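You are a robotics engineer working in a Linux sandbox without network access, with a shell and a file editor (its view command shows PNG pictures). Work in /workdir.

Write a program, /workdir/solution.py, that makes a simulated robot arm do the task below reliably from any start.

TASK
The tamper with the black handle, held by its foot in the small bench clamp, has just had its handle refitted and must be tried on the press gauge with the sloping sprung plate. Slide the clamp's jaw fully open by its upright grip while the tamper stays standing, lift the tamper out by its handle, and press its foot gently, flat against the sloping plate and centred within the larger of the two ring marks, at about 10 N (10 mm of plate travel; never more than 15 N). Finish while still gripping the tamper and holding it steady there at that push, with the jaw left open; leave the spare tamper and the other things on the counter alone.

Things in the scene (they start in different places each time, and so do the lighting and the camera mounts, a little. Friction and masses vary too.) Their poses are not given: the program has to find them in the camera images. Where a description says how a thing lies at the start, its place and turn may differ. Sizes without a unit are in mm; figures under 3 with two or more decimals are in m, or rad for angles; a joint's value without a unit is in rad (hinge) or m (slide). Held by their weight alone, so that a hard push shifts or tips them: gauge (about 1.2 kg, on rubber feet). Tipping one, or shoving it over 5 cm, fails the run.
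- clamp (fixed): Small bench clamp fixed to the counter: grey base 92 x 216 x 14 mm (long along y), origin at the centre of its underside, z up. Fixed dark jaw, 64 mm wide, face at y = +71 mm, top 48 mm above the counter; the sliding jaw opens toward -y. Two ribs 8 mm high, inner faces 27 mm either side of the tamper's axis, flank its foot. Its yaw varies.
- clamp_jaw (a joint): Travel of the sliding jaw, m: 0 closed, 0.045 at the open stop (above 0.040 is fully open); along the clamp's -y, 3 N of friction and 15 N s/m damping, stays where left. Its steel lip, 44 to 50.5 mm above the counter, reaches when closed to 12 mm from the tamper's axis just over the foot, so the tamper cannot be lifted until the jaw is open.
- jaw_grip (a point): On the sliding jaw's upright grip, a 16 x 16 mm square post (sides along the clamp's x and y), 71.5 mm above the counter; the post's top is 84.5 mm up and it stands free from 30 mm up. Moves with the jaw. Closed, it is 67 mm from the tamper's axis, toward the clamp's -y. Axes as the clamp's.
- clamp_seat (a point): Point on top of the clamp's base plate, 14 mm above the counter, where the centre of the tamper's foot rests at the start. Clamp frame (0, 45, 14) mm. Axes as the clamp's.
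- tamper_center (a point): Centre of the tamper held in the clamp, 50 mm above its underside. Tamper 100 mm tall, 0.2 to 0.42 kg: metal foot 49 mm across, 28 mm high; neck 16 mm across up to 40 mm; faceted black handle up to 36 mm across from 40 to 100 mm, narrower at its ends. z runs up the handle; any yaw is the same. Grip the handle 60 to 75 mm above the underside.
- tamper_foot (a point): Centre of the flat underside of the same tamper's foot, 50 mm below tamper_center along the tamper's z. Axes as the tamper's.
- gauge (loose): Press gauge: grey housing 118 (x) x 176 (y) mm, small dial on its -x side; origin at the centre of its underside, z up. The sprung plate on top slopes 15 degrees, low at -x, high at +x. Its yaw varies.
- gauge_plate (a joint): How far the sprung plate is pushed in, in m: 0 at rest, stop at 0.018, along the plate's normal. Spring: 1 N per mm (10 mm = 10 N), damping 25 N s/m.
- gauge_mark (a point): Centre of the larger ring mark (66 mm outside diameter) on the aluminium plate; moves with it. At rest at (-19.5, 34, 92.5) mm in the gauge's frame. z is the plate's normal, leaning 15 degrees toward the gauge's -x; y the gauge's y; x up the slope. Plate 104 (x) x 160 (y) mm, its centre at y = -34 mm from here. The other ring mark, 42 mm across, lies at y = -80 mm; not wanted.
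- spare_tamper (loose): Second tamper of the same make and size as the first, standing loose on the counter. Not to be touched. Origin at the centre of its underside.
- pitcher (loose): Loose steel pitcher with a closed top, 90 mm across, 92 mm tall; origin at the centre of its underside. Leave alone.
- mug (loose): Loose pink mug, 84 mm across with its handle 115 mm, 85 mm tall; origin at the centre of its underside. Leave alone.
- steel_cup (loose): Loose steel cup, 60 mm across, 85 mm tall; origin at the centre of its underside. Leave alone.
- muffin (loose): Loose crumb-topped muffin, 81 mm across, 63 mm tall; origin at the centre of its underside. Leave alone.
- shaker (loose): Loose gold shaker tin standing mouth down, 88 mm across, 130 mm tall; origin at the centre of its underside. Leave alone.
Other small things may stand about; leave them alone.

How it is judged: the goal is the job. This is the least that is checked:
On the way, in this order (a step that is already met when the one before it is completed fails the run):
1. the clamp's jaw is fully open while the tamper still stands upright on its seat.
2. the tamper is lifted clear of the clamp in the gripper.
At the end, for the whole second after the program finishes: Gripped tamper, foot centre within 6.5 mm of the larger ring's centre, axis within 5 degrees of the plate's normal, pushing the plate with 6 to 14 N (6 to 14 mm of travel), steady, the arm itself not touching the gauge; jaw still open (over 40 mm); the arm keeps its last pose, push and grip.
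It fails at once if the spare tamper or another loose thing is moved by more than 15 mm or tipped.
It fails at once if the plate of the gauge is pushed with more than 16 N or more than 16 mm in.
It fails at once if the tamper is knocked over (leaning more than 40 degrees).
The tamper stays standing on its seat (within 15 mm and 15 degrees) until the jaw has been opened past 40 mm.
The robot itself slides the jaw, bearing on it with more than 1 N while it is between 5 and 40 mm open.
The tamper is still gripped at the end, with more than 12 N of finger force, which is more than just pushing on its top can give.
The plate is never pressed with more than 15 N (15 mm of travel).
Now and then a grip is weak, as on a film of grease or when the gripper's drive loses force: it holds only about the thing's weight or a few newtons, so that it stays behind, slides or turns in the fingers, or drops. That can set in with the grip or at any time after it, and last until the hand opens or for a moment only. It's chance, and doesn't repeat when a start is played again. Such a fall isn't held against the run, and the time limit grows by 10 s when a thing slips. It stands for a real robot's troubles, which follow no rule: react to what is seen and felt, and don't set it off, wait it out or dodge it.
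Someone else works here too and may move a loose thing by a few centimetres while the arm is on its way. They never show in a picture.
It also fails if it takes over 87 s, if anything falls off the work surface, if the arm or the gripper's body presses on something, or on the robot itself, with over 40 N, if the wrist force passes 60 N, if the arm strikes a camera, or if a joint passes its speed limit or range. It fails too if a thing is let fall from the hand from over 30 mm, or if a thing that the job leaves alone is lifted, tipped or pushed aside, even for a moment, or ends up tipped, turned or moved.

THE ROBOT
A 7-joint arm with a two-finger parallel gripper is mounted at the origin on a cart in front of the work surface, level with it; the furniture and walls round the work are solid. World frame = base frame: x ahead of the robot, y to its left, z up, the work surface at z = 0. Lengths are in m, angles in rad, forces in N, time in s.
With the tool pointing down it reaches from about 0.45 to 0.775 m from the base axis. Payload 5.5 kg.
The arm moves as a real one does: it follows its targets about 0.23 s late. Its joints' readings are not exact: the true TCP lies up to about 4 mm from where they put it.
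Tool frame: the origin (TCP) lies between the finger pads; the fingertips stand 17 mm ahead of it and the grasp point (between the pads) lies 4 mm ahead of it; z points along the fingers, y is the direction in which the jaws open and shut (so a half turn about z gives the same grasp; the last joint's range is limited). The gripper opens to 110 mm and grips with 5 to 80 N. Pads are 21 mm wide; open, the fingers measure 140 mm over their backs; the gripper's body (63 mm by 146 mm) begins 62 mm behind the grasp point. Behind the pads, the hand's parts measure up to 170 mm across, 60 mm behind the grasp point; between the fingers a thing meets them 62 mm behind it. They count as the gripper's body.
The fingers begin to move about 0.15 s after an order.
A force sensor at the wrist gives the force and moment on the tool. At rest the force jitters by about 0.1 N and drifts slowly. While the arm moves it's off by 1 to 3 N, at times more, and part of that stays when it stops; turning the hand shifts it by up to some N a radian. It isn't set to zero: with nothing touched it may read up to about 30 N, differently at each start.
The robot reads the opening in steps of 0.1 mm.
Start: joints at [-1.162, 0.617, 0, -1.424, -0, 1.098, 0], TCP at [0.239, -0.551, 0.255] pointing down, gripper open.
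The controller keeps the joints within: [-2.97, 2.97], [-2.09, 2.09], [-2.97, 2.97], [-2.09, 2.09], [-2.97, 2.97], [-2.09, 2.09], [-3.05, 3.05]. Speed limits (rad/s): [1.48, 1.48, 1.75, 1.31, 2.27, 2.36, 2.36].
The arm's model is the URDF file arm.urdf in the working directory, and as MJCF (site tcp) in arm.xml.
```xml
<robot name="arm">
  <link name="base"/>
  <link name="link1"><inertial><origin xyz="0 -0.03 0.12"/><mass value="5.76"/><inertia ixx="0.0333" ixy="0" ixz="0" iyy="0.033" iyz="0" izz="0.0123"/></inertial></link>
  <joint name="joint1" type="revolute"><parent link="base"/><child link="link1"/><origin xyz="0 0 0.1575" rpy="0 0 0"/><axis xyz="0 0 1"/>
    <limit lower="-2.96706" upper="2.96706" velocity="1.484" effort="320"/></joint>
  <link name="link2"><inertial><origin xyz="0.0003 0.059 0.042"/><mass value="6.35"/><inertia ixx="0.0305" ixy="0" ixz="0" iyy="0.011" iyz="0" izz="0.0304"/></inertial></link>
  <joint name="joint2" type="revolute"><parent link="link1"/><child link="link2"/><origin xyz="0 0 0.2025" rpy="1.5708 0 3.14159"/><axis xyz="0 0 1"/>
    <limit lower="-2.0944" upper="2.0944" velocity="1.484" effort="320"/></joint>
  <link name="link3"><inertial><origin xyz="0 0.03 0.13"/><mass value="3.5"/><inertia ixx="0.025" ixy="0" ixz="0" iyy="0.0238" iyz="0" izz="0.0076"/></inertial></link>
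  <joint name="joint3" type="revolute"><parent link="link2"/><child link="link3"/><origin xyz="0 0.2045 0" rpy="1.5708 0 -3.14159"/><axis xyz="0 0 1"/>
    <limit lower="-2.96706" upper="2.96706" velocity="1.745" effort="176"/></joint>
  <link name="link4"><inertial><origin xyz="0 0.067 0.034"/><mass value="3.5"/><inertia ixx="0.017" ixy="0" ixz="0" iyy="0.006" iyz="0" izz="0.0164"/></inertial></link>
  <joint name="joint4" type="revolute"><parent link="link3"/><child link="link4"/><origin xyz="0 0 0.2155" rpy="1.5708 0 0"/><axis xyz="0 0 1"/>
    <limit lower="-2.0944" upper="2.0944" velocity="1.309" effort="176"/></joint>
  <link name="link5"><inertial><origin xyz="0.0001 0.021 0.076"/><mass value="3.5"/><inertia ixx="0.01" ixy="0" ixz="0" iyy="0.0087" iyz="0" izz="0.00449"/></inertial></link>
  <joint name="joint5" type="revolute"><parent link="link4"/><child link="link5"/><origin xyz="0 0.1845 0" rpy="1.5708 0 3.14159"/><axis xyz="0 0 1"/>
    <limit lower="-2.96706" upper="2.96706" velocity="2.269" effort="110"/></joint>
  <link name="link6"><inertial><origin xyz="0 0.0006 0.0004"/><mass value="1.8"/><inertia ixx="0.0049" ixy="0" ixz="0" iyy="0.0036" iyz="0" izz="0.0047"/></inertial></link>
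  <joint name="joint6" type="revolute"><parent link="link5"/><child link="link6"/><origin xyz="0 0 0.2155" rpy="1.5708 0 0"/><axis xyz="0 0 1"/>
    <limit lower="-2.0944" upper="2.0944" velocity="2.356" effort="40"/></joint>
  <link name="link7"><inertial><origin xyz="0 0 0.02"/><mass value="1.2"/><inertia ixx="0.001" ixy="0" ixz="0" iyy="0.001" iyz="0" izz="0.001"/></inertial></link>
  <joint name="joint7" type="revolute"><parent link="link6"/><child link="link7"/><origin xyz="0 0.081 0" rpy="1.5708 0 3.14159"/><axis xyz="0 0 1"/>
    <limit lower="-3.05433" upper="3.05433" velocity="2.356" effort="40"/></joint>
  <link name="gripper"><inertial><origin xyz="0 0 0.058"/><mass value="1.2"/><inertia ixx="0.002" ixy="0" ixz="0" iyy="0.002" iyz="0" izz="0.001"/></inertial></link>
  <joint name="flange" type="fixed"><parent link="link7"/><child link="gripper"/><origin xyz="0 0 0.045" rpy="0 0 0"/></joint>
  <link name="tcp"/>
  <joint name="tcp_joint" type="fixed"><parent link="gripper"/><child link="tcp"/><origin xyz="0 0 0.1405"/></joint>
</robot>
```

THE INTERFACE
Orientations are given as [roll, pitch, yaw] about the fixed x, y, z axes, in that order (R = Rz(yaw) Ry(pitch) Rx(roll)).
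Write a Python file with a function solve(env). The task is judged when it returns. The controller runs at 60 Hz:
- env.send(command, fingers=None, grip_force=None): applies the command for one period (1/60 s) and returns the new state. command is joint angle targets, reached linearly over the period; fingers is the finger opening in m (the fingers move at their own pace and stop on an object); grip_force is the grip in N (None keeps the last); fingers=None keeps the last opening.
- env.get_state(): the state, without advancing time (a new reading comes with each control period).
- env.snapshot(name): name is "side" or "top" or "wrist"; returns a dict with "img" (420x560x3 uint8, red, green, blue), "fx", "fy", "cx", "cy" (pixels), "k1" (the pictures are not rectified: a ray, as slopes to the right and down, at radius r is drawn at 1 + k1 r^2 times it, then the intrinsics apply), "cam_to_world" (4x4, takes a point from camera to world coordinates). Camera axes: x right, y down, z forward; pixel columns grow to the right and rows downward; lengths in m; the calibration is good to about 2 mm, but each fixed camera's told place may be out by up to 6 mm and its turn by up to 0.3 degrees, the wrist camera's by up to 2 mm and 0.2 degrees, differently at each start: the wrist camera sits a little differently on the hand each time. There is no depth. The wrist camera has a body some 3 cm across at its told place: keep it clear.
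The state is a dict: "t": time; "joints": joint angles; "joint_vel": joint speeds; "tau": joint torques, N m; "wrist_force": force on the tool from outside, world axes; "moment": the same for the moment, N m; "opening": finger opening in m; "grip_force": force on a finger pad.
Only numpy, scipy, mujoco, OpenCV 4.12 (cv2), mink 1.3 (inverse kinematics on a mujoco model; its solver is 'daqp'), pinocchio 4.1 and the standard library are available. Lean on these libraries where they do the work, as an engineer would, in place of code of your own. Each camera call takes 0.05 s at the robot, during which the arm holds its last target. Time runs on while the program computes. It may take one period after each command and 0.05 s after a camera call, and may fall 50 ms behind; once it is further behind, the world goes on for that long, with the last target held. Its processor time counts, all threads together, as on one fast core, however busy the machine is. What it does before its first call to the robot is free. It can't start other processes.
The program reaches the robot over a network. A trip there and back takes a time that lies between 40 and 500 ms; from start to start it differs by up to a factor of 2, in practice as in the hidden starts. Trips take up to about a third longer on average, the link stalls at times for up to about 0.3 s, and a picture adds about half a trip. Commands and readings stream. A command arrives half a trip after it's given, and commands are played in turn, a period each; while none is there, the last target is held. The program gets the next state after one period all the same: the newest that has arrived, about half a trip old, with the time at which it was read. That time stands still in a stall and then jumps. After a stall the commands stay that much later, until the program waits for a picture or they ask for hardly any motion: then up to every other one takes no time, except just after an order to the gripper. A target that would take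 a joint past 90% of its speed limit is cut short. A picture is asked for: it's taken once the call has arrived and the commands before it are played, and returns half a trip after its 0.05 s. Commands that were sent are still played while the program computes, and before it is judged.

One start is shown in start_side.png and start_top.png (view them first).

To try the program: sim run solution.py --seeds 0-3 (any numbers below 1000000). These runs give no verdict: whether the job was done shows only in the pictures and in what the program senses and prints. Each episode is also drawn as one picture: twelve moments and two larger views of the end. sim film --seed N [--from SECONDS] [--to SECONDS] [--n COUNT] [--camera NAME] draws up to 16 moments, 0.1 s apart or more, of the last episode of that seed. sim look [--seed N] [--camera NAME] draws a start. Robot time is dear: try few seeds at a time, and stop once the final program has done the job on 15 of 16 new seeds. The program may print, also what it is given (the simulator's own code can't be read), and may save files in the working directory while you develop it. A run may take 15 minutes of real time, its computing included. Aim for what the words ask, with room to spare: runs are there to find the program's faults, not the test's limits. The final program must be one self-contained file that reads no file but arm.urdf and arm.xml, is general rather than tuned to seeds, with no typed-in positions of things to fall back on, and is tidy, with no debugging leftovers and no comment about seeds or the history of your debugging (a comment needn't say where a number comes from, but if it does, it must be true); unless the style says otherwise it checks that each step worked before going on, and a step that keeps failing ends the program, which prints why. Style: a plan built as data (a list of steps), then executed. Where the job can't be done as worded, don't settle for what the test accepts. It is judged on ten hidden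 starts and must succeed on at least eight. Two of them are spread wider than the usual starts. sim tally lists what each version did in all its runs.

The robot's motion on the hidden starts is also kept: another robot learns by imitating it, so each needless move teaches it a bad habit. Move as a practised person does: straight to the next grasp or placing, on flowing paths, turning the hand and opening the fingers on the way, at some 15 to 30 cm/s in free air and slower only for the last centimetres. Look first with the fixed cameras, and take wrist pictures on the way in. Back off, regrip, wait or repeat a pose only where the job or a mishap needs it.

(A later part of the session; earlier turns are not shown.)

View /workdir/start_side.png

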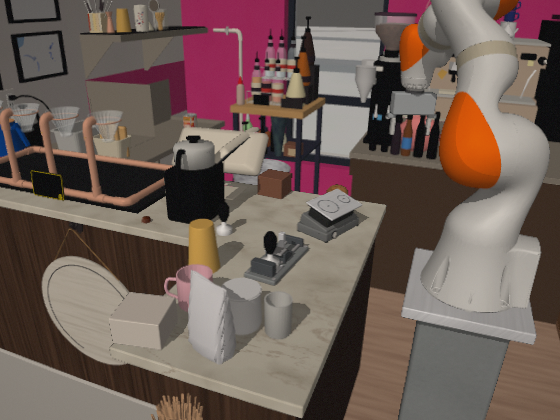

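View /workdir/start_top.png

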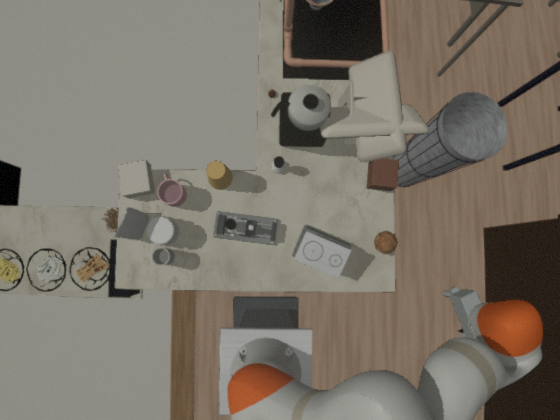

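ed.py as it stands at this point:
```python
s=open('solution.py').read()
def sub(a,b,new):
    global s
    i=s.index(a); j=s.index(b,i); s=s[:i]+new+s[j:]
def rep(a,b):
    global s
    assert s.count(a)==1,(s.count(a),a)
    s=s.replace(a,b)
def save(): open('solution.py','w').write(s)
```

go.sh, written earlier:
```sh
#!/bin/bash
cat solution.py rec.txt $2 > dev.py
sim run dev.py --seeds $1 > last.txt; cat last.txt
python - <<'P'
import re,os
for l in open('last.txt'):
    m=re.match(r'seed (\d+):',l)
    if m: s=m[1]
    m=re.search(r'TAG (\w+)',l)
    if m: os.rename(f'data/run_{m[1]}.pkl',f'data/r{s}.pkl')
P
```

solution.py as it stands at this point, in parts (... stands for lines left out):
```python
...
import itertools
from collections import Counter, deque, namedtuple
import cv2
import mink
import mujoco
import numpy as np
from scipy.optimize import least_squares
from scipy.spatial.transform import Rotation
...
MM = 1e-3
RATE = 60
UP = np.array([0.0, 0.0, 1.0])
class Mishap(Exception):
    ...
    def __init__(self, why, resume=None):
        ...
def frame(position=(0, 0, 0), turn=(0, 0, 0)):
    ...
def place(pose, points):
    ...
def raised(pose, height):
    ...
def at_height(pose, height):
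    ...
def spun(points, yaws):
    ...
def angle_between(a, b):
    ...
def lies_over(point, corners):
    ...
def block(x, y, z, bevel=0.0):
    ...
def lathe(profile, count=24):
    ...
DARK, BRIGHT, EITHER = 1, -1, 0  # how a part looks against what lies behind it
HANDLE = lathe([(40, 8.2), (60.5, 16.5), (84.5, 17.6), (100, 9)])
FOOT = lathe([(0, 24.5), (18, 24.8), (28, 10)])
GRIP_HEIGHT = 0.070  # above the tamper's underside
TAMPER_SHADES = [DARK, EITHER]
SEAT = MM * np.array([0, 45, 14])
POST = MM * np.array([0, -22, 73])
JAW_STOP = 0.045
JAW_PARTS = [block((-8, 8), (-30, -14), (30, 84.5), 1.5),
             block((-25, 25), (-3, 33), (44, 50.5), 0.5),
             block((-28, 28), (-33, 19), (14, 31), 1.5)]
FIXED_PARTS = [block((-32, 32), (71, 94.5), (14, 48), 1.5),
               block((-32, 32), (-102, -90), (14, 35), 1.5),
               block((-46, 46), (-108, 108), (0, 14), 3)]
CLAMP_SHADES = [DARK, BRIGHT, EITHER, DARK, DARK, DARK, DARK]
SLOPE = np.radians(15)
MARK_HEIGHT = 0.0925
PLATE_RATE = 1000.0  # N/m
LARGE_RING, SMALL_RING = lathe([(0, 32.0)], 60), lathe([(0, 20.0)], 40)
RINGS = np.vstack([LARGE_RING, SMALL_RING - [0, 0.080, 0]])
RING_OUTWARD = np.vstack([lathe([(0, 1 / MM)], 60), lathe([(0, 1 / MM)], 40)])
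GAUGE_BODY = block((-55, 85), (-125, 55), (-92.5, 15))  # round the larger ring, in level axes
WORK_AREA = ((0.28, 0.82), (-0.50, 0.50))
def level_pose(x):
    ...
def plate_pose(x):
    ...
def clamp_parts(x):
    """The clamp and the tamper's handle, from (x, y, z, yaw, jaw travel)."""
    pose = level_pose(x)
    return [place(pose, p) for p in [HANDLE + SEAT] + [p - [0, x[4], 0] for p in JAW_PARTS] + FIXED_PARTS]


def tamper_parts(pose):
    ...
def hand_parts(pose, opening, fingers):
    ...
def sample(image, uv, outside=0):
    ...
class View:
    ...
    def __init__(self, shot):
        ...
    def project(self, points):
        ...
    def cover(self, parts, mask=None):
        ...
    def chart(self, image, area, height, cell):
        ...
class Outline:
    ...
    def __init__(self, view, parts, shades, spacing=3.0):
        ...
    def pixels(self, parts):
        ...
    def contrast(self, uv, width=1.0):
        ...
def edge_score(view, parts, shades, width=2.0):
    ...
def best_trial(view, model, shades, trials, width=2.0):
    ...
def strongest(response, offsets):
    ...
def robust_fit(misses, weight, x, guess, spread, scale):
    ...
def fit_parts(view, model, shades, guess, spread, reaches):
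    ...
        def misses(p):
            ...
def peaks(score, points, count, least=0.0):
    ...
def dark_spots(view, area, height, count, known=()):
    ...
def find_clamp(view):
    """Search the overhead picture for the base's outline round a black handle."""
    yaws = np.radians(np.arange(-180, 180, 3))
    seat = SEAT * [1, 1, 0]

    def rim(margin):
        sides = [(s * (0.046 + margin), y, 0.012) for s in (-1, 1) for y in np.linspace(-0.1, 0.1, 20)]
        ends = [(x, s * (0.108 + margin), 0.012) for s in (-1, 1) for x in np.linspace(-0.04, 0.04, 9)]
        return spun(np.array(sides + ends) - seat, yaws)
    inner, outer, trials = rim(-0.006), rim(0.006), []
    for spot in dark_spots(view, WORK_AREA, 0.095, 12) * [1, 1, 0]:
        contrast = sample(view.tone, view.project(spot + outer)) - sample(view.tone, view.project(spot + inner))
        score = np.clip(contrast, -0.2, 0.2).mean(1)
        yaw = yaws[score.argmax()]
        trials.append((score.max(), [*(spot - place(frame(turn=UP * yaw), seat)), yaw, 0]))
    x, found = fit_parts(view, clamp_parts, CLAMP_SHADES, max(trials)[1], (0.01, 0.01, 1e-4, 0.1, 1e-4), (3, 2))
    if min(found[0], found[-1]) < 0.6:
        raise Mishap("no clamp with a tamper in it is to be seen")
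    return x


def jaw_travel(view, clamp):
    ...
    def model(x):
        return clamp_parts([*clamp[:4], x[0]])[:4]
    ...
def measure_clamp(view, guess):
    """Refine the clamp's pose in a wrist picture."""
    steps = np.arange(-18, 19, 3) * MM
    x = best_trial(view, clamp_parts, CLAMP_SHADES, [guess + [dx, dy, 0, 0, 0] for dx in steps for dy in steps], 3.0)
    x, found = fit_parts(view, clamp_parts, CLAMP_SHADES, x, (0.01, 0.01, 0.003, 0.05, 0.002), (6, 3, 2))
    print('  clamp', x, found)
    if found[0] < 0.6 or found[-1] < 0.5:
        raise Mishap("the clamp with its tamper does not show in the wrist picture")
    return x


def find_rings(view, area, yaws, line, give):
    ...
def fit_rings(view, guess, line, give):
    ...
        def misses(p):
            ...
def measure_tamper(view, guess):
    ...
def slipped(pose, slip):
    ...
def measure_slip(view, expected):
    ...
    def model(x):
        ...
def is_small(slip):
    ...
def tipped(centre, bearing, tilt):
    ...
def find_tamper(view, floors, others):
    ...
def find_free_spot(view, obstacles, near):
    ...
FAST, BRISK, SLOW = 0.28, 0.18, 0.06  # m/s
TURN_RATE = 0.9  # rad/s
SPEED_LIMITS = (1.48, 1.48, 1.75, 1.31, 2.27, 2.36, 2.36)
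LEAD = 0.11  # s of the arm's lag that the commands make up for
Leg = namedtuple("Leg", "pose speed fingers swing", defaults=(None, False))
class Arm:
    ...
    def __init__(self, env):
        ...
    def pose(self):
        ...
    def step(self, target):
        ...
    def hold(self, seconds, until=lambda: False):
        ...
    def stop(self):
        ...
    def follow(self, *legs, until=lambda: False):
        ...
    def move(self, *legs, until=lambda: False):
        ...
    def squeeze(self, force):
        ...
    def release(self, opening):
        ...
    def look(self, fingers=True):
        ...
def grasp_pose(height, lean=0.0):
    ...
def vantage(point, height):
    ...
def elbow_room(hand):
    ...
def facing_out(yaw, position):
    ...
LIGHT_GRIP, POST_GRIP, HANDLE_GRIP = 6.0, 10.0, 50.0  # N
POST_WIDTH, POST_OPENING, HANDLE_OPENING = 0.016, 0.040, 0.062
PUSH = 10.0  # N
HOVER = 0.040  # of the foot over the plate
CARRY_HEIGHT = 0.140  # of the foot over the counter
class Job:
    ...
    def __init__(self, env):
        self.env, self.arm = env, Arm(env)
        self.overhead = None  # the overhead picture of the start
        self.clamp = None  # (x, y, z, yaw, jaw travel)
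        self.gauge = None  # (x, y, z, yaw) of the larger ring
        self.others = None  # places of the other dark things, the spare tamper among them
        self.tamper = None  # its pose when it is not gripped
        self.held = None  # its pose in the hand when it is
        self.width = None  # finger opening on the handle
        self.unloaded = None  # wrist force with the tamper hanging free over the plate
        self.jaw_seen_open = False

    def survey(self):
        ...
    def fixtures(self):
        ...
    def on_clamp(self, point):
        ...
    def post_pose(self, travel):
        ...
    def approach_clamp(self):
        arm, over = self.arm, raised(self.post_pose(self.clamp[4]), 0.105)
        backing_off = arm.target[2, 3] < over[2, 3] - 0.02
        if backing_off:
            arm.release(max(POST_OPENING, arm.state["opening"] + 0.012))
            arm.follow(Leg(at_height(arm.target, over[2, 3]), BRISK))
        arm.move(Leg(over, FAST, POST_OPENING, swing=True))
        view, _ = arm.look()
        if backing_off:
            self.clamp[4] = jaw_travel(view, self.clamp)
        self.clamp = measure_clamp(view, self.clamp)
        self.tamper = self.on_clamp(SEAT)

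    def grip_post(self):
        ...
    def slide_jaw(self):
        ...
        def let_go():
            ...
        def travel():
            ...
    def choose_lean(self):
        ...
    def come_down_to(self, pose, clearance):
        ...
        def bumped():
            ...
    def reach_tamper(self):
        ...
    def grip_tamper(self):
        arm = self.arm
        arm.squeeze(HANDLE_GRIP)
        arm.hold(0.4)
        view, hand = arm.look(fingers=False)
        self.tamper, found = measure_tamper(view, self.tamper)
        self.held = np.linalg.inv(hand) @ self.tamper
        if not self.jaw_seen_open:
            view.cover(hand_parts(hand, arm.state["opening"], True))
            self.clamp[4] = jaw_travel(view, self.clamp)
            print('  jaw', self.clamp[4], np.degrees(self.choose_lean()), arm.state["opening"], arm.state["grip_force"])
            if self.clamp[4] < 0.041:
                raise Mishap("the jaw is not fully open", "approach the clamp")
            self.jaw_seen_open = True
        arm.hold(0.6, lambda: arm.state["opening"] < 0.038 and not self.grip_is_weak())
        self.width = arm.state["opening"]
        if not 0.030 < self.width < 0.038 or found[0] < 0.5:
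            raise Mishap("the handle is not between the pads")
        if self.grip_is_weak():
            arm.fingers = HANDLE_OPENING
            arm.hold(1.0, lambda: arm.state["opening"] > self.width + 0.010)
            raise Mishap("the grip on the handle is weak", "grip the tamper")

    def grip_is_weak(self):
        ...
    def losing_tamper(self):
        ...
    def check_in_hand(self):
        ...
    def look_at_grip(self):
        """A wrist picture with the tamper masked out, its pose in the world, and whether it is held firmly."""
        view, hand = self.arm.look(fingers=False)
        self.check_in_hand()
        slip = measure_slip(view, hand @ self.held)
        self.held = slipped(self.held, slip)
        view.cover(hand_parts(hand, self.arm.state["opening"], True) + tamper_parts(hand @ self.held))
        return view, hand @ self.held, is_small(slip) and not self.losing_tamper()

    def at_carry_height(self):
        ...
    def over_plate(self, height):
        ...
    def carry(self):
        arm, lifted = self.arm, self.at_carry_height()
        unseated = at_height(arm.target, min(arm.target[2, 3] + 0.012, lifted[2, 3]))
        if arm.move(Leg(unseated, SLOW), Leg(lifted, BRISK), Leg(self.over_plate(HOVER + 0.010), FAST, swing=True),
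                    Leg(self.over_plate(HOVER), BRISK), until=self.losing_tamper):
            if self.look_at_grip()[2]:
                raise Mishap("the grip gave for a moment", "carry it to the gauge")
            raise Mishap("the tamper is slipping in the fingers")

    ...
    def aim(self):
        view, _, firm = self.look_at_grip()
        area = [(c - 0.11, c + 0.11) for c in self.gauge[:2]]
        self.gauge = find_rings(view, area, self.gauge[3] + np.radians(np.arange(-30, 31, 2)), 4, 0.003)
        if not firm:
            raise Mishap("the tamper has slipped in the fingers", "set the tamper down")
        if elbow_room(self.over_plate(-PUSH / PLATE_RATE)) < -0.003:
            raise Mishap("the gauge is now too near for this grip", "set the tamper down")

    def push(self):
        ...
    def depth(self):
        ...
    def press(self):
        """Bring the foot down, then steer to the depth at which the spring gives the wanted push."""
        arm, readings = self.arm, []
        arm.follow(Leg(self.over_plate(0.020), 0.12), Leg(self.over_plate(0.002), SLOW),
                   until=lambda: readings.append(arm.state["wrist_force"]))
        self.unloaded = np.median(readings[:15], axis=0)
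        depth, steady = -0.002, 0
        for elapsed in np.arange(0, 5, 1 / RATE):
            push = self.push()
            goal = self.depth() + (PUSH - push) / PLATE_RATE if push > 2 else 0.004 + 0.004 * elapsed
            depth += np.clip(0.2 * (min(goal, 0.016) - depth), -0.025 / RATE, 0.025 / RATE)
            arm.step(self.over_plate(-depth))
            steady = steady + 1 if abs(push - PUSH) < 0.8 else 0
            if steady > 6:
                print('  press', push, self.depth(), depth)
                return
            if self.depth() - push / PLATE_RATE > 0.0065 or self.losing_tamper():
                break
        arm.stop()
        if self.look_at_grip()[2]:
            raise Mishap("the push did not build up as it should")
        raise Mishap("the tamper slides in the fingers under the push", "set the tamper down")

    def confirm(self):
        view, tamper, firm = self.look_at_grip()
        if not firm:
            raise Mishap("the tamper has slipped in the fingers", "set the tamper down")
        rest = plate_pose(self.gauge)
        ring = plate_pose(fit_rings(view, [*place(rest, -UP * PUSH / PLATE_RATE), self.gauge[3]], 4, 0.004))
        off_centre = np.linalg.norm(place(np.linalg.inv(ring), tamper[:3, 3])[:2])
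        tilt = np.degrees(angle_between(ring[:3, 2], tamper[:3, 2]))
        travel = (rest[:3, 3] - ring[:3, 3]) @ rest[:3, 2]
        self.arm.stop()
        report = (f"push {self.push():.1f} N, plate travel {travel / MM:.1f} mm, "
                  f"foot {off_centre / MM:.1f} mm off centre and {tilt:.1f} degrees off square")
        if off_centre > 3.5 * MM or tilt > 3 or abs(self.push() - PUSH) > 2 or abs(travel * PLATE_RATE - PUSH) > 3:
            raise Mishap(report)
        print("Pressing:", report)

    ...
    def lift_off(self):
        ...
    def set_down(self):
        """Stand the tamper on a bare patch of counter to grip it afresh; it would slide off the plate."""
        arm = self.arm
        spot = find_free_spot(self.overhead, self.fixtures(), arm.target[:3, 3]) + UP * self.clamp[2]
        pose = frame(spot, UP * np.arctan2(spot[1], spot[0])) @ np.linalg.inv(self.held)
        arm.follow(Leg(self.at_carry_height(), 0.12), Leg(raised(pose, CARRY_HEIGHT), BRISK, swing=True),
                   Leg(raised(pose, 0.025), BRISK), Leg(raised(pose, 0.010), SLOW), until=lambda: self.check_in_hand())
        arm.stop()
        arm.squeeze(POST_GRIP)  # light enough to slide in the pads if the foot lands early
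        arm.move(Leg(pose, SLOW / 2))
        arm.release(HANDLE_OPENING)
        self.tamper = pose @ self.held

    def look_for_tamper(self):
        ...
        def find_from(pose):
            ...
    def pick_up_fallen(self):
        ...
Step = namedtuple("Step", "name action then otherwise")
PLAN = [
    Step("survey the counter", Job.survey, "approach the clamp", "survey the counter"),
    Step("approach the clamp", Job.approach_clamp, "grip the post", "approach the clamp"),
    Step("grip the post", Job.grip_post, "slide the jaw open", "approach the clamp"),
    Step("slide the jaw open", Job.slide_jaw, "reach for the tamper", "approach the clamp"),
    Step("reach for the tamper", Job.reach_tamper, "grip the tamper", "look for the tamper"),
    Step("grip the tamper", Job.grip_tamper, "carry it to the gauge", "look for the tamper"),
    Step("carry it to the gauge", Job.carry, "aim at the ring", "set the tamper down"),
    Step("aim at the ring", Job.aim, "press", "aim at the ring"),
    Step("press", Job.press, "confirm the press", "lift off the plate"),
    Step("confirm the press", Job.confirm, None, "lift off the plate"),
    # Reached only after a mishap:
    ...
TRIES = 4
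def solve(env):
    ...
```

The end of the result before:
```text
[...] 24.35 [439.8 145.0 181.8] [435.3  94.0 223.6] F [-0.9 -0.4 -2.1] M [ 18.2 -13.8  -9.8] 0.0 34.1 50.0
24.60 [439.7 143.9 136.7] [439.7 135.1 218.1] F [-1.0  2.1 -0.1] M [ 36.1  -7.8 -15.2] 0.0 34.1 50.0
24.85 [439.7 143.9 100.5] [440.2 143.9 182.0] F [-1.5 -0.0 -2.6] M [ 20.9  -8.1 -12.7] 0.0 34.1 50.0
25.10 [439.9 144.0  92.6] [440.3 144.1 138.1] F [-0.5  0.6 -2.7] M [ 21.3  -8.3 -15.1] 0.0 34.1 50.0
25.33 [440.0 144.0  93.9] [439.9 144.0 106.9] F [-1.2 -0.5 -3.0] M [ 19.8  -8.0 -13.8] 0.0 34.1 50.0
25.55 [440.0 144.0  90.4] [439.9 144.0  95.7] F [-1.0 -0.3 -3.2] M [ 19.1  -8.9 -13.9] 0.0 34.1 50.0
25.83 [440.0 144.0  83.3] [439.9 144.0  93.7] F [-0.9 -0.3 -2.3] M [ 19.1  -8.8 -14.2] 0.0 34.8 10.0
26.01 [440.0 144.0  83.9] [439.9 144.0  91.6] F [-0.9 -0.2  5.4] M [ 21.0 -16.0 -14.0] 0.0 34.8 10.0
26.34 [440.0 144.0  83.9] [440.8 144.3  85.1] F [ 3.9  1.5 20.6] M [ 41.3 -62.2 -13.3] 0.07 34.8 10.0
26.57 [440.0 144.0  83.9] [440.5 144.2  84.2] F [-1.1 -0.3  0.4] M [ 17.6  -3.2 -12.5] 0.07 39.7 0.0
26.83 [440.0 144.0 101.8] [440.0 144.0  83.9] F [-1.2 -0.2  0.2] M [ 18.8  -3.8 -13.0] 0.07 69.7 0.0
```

```bash
cd /workdir; python - <<'E'
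from ed import *
rep('''from (x, y, z, yaw, jaw travel)."""
    pose = level_pose(x)
    return [place(pose, p) for p in [HANDLE + SEAT] + [p - [0, x[4], 0] for p in JAW_PARTS] + FIXED_PARTS]''','''from (x, y, z, yaw, jaw travel, the tamper's x and y on its seat)."""
    pose, handle = level_pose(x), HANDLE + SEAT + [x[5], x[6], 0]
    return [place(pose, p) for p in [handle] + [p - [0, x[4], 0] for p in JAW_PARTS] + FIXED_PARTS]''')
rep("yaw, 0]))","yaw, 0, 0, 0]))")
rep("    x, found = fit_parts(view, clamp_parts, CLAMP_SHADES, max(trials)[1], (0.01, 0.01, 1e-4, 0.1, 1e-4), (3, 2))","""    spread = (0.01, 0.01, 1e-4, 0.1, 1e-4, 1e-4, 1e-4)
    x, found = fit_parts(view, clamp_parts, CLAMP_SHADES, max(trials)[1], spread, (3, 2))""")
rep("clamp_parts([*clamp[:4], x[0]])","clamp_parts([*clamp[:4], x[0], *clamp[5:]])")
sub("    x = best_trial(view, clamp_parts","    print('  clamp'","""    trials = [guess + [dx, dy, 0, 0, 0, 0, 0] for dx in steps for dy in steps]
    x, found = fit_parts(view, clamp_parts, CLAMP_SHADES, best_trial(view, clamp_parts, CLAMP_SHADES, trials, 3.0),
                         (0.01, 0.01, 0.003, 0.05, 0.002, 0.002, 0.002), (6, 3, 2))
""")
rep("self.tamper = self.on_clamp(SEAT)","self.tamper = self.on_clamp(SEAT + [*self.clamp[5:], 0])")
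rep("# (x, y, z, yaw, jaw travel)","# parameters of clamp_parts")
rep("        self.width = None ","        self.firm = False  # whether it has kept that pose since it was gripped\n        self.width = None ")
rep("        self.held = np.linalg.inv(hand) @ self.tamper\n","        self.held, self.firm = np.linalg.inv(hand) @ self.tamper, True\n")
rep('''"""A wrist picture with the tamper masked out, its pose in the world, and whether it is held firmly."""''','''"""Note any slip of the tamper. Returns the wrist picture with it masked out, and its pose in the world."""''')
rep("        return view, hand @ self.held, is_small(slip) and not self.losing_tamper()","        return view, hand @ self.held")
rep("        self.held = slipped(self.held, slip)\n","        self.held = slipped(self.held, slip)\n        self.firm &= is_small(slip) and not self.losing_tamper()\n")
rep("            if self.look_at_grip()[2]:\n","            self.look_at_grip()\n            if self.firm:\n")
rep("        if self.look_at_grip()[2]:\n","        self.look_at_grip()\n        if self.firm:\n")
rep("view, _, firm = self","view, _ = self"); rep("view, tamper, firm = self","view, tamper = self")
import ed; ed.s=ed.s.replace("if not firm:","if not self.firm:")
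rep("Leg(raised(pose, 0.025), BRISK), Leg(raised(pose, 0.010), SLOW), until=lambda: self.check_in_hand())","Leg(raised(pose, 0.018), BRISK), until=self.check_in_hand)")
rep("        arm.move(Leg(pose, SLOW / 2))\n        arm.release(HANDLE_OPENING)\n        self.tamper = pose @ self.held\n","        arm.move(Leg(pose, SLOW / 2))\n")
save()
E
./go.sh 7-14
```

```text
seed 7: ran (22.42 s, 0.19 s of it while the program computed)
  peaks (forces smoothed over 0.04 s; joint_speed as a share of its limit): {'wrist_N': 18.1, 'joint_speed': 0.35}
  printed:
      rings [ 0.6099 -0.1391  0.0925 -0.3236] 1.0 1.0
      clamp [ 0.5447  0.0973 -0.0003  0.0194 -0.0005  0.0005  0.0007] [1.     0.8571 0.9444 0.6875 0.9388 0.8889 0.969 ]
      tamper [0.0009 0.0002 0.0005] [1.     0.8871]
      jaw 0.04573446581104262 12.000000000000002 0.034452 8.021238860624322
    12.0 s, grip the tamper: the grip on the handle is weak
      tamper [-0.0001 -0.     -0.    ] [0.973  0.9355]
    14.1 s, grip the tamper: the grip on the handle is weak
      tamper [ 0.0001 -0.      0.    ] [1.     0.9677]
      slip [-0.0002 -0.0105] [1.]
      rings [ 0.6034 -0.1382  0.093  -0.3138] 0.5833333333333334 1.0
      press 9.747391497661571 0.010578542349888198 0.010825394553123058
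      slip [ 0.0001 -0.0045] [1.]
      rings [ 0.6061 -0.1391  0.0842 -0.3134] 0.6333333333333333 1.0
    Pressing: push 9.9 N, plate travel 9.2 mm, foot 0.4 mm off centre and 0.2 degrees off square
    end 20.8
    TAG 33c7e5
seed 8: ran (23.02 s, 0.18 s of it while the program computed)
  peaks (forces smoothed over 0.04 s; joint_speed as a share of its limit): {'wrist_N': 19.03, 'joint_speed': 0.44}; upsets: ['gauge was moved 16 mm at 13.8 s']
  printed:
      rings [ 0.4631 -0.205   0.0925 -0.1045] 1.0 1.0
      clamp [ 0.4306  0.1279 -0.0004  0.2392 -0.0006  0.0003  0.0005] [1.     0.7429 0.9091 0.7097 0.9388 0.9259 0.9846]
      tamper [0.0016 0.0001 0.0022] [0.8857 0.7419]
      jaw 0.04656788535710734 12.000000000000002 0.033872 49.8048900419235
      slip [ 0.    -0.003] [0.9118]
      rings [ 0.4594 -0.201   0.0928 -0.0929] 0.6166666666666667 1.0
      press 9.283727977443402 0.010784894427295105 0.011341980549092053
      slip [ 0.0001 -0.0019] [0.8889]
      rings [ 0.4638 -0.2     0.0925 -0.1217] 0.016666666666666666 0.075
    16.7 s, confirm the press: the gauge's ring marks are not to be seen
      slip [-0.0001  0.002 ] [0.8857]
      rings [ 0.4682 -0.1878  0.0926 -0.0927] 0.6833333333333333 1.0
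      press 9.468115167518516 0.008371340758058052 0.00888044526839347
      slip [ 0.0002 -0.0019] [0.8857]
      rings [ 0.471  -0.1883  0.0842 -0.0926] 0.6333333333333333 1.0
    Pressing: push 9.7 N, plate travel 8.8 mm, foot 0.6 mm off centre and 0.1 degrees off square
    end 21.4583
    TAG 9ea22a
seed 9: ran (15.9 s, 0.18 s of it while the program computed)
  peaks (forces smoothed over 0.04 s; joint_speed as a share of its limit): {'wrist_N': 24.0, 'joint_speed': 0.4}; upsets: ['gauge was moved 22 mm at 10.7 s']
  printed:
      rings [0.4096 0.15   0.0925 0.1224] 1.0 1.0
      clamp [ 0.459  -0.1267 -0.0001  0.0669 -0.0006  0.0008  0.0006] [0.9623 0.7222 0.8333 0.7097 0.9388 0.9074 1.    ]
      tamper [ 0.001  -0.0009  0.0013] [1.     0.7639]
      jaw 0.04665553642316256 21.0 0.033872 49.91658487486802
      slip [-0.0001 -0.0136] [1.]
      rings [0.3793 0.1336 0.0933 0.1368] 0.21666666666666667 1.0
    11.2 s, aim at the ring: the gauge's ring marks are not to be seen
      slip [ 0.0001 -0.0049] [1.]
      rings [0.3792 0.1334 0.0932 0.1379] 0.25 1.0
      press 9.349276138028454 0.009514374706723389 0.010096118335707583
      slip [-0.0001  0.001 ] [1.]
      rings [0.382  0.1341 0.0842 0.135 ] 0.6333333333333333 1.0
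    Pressing: push 9.9 N, plate travel 9.4 mm, foot 0.8 mm off centre and 0.1 degrees off square
    end 14.4417
    TAG 54ed64
seed 10: ran (17.46 s, 0.17 s of it while the program computed)
  peaks (forces smoothed over 0.04 s; joint_speed as a share of its limit): {'wrist_N': 13.88, 'joint_speed': 0.44}
  printed:
      rings [ 0.4279 -0.1798  0.0925  0.2692] 1.0 1.0
      clamp [ 0.5192  0.068  -0.0016 -0.2673 -0.0004  0.0012  0.0009] [1.     0.7143 0.9091 0.6774 0.9388 1.     1.    ]
      tamper [0.0007 0.0006 0.0012] [1.     0.7576]
      jaw 0.04587508307827811 14.0 0.03364 49.87508041842375
      slip [ 0.    -0.002] [1.]
      rings [ 0.4221 -0.18    0.0909  0.2854] 0.5833333333333334 1.0
      press 9.454195375398736 0.00972601847465938 0.010213201148338378
      slip [-0.0004  0.0084] [0.8824]
      rings [ 0.4246 -0.1795  0.0819  0.2848] 0.6333333333333333 1.0
    Pressing: push 9.9 N, plate travel 9.4 mm, foot 0.8 mm off centre and 0.5 degrees off square
    end 15.9667
    TAG 3b08b3
seed 11: ran (16.32 s, 0.18 s of it while the program computed)
  peaks (forces smoothed over 0.04 s; joint_speed as a share of its limit): {'wrist_N': 21.74, 'joint_speed': 0.38}
  printed:
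      rings [ 0.4844 -0.1589  0.0925 -0.2981] 1.0 1.0
      clamp [ 0.4841  0.06   -0.0012 -0.367  -0.0011  0.0008  0.0012] [1.     0.8571 0.8889 0.7333 0.9184 0.9259 1.    ]
      tamper [ 0.0011 -0.0008  0.0012] [1.     0.7619]
      jaw 0.046011822918412444 12.000000000000002 0.033756 49.88994918690878
      slip [ 0.0001 -0.0003] [1.]
      rings [ 0.4856 -0.1573  0.0917 -0.2851] 0.6333333333333333 1.0
      press 9.606244017156866 0.009973146114043985 0.0103470709374463
      slip [0.     0.0016] [1.]
      rings [ 0.4882 -0.158   0.0828 -0.2855] 0.6333333333333333 1.0
    Pressing: push 9.9 N, plate travel 9.3 mm, foot 0.5 mm off centre and 0.1 degrees off square
    end 14.825
    TAG b2c21b
seed 12: ran (17.31 s, 0.18 s of it while the program computed)
  peaks (forces smoothed over 0.04 s; joint_speed as a share of its limit): {'wrist_N': 21.4, 'joint_speed': 0.45}
  printed:
      rings [ 0.4176 -0.1545  0.0925 -0.2494] 1.0 1.0
      clamp [ 0.464   0.0641  0.0002 -0.2364 -0.0004 -0.0005  0.0002] [1.     0.8889 0.8868 0.6774 0.92   0.9259 1.    ]
      tamper [ 0.0019 -0.      0.0015] [1.     0.4648]
      jaw 0.04605942283757495 19.0 0.033872 49.92748818069231
      slip [ 0.0001 -0.0009] [1.]
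      rings [ 0.4141 -0.1576  0.0933 -0.2329] 0.6166666666666667 1.0
      press 9.5199466226894 0.00900009518330444 0.009368544232966767
      slip [ 0.0001 -0.0021] [1.]
      rings [ 0.4166 -0.1584  0.0846 -0.2333] 0.6333333333333333 1.0
    Pressing: push 9.7 N, plate travel 9.1 mm, foot 0.4 mm off centre and 0.1 degrees off square
    end 15.775
    TAG 32fca2
seed 13: ran (17.06 s, 0.18 s of it while the program computed)
  peaks (forces smoothed over 0.04 s; joint_speed as a share of its limit): {'wrist_N': 20.76, 'joint_speed': 0.43}; upsets: ['gauge was moved 32 mm at 2.1 s']
  printed:
      rings [ 0.436  -0.0939  0.0925  0.1947] 1.0 1.0
      clamp [ 0.4307  0.1189  0.0002  0.1953 -0.0004  0.0007  0.0006] [1.     0.9444 0.8704 0.8065 0.9388 0.9444 1.    ]
      tamper [ 0.0005 -0.0007  0.0008] [0.8158 0.6571]
      jaw 0.046223667424527465 19.0 0.033872 49.802860840572976
      slip [-0.0002 -0.0041] [0.9211]
      rings [ 0.4109 -0.1239  0.093   0.2095] 0.4 1.0
      press 9.480167386072328 0.010317461341370428 0.01086009024527729
      slip [-0.0001  0.0046] [0.8919]
      rings [ 0.4135 -0.1227  0.0838  0.2083] 0.65 1.0
    Pressing: push 10.0 N, plate travel 9.6 mm, foot 1.0 mm off centre and 0.3 degrees off square
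    end 15.5917
    TAG 21d7e3
seed 14: ran (16.81 s, 0.09 s of it while the program computed)
  peaks (forces smoothed over 0.04 s; joint_speed as a share of its limit): {'wrist_N': 20.34, 'joint_speed': 0.55}
  printed:
      rings [0.429  0.0256 0.0925 0.177 ] 1.0 1.0
      clamp [ 0.5354 -0.2693  0.      0.3026 -0.0003  0.0003  0.0004] [1.     0.5429 0.8462 0.6875 0.94   0.8148 0.9769]
      tamper [-0.0002 -0.0007  0.0008] [1.     0.7887]
      jaw 0.046587019234913214 22.0 0.033756 49.90818035934353
      slip [ 0.0003 -0.0339] [1.]
      rings [0.4257 0.0187 0.0926 0.1841] 0.6 1.0
      press 9.501481522322772 0.009125497437522393 0.009651629066447322
      slip [-0.     -0.0033] [1.]
      rings [0.4284 0.0189 0.0838 0.1832] 0.6166666666666667 1.0
    Pressing: push 9.8 N, plate travel 9.2 mm, foot 0.4 mm off centre and 0.1 degrees off square
    end 15.2083
    TAG 7ee5bd
seed 7 drawn, picture: /workdir/pics/film_35_7.png
seed 8 drawn, picture: /workdir/pics/film_35_8.png
seed 9 drawn, picture: /workdir/pics/film_35_9.png
seed 10 drawn, picture: /workdir/pics/film_35_10.png
seed 11 drawn, picture: /workdir/pics/film_35_11.png
seed 12 drawn, picture: /workdir/pics/film_35_12.png
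seed 13 drawn, picture: /workdir/pics/film_35_13.png
seed 14 drawn, picture: /workdir/pics/film_35_14.png
8 run
```

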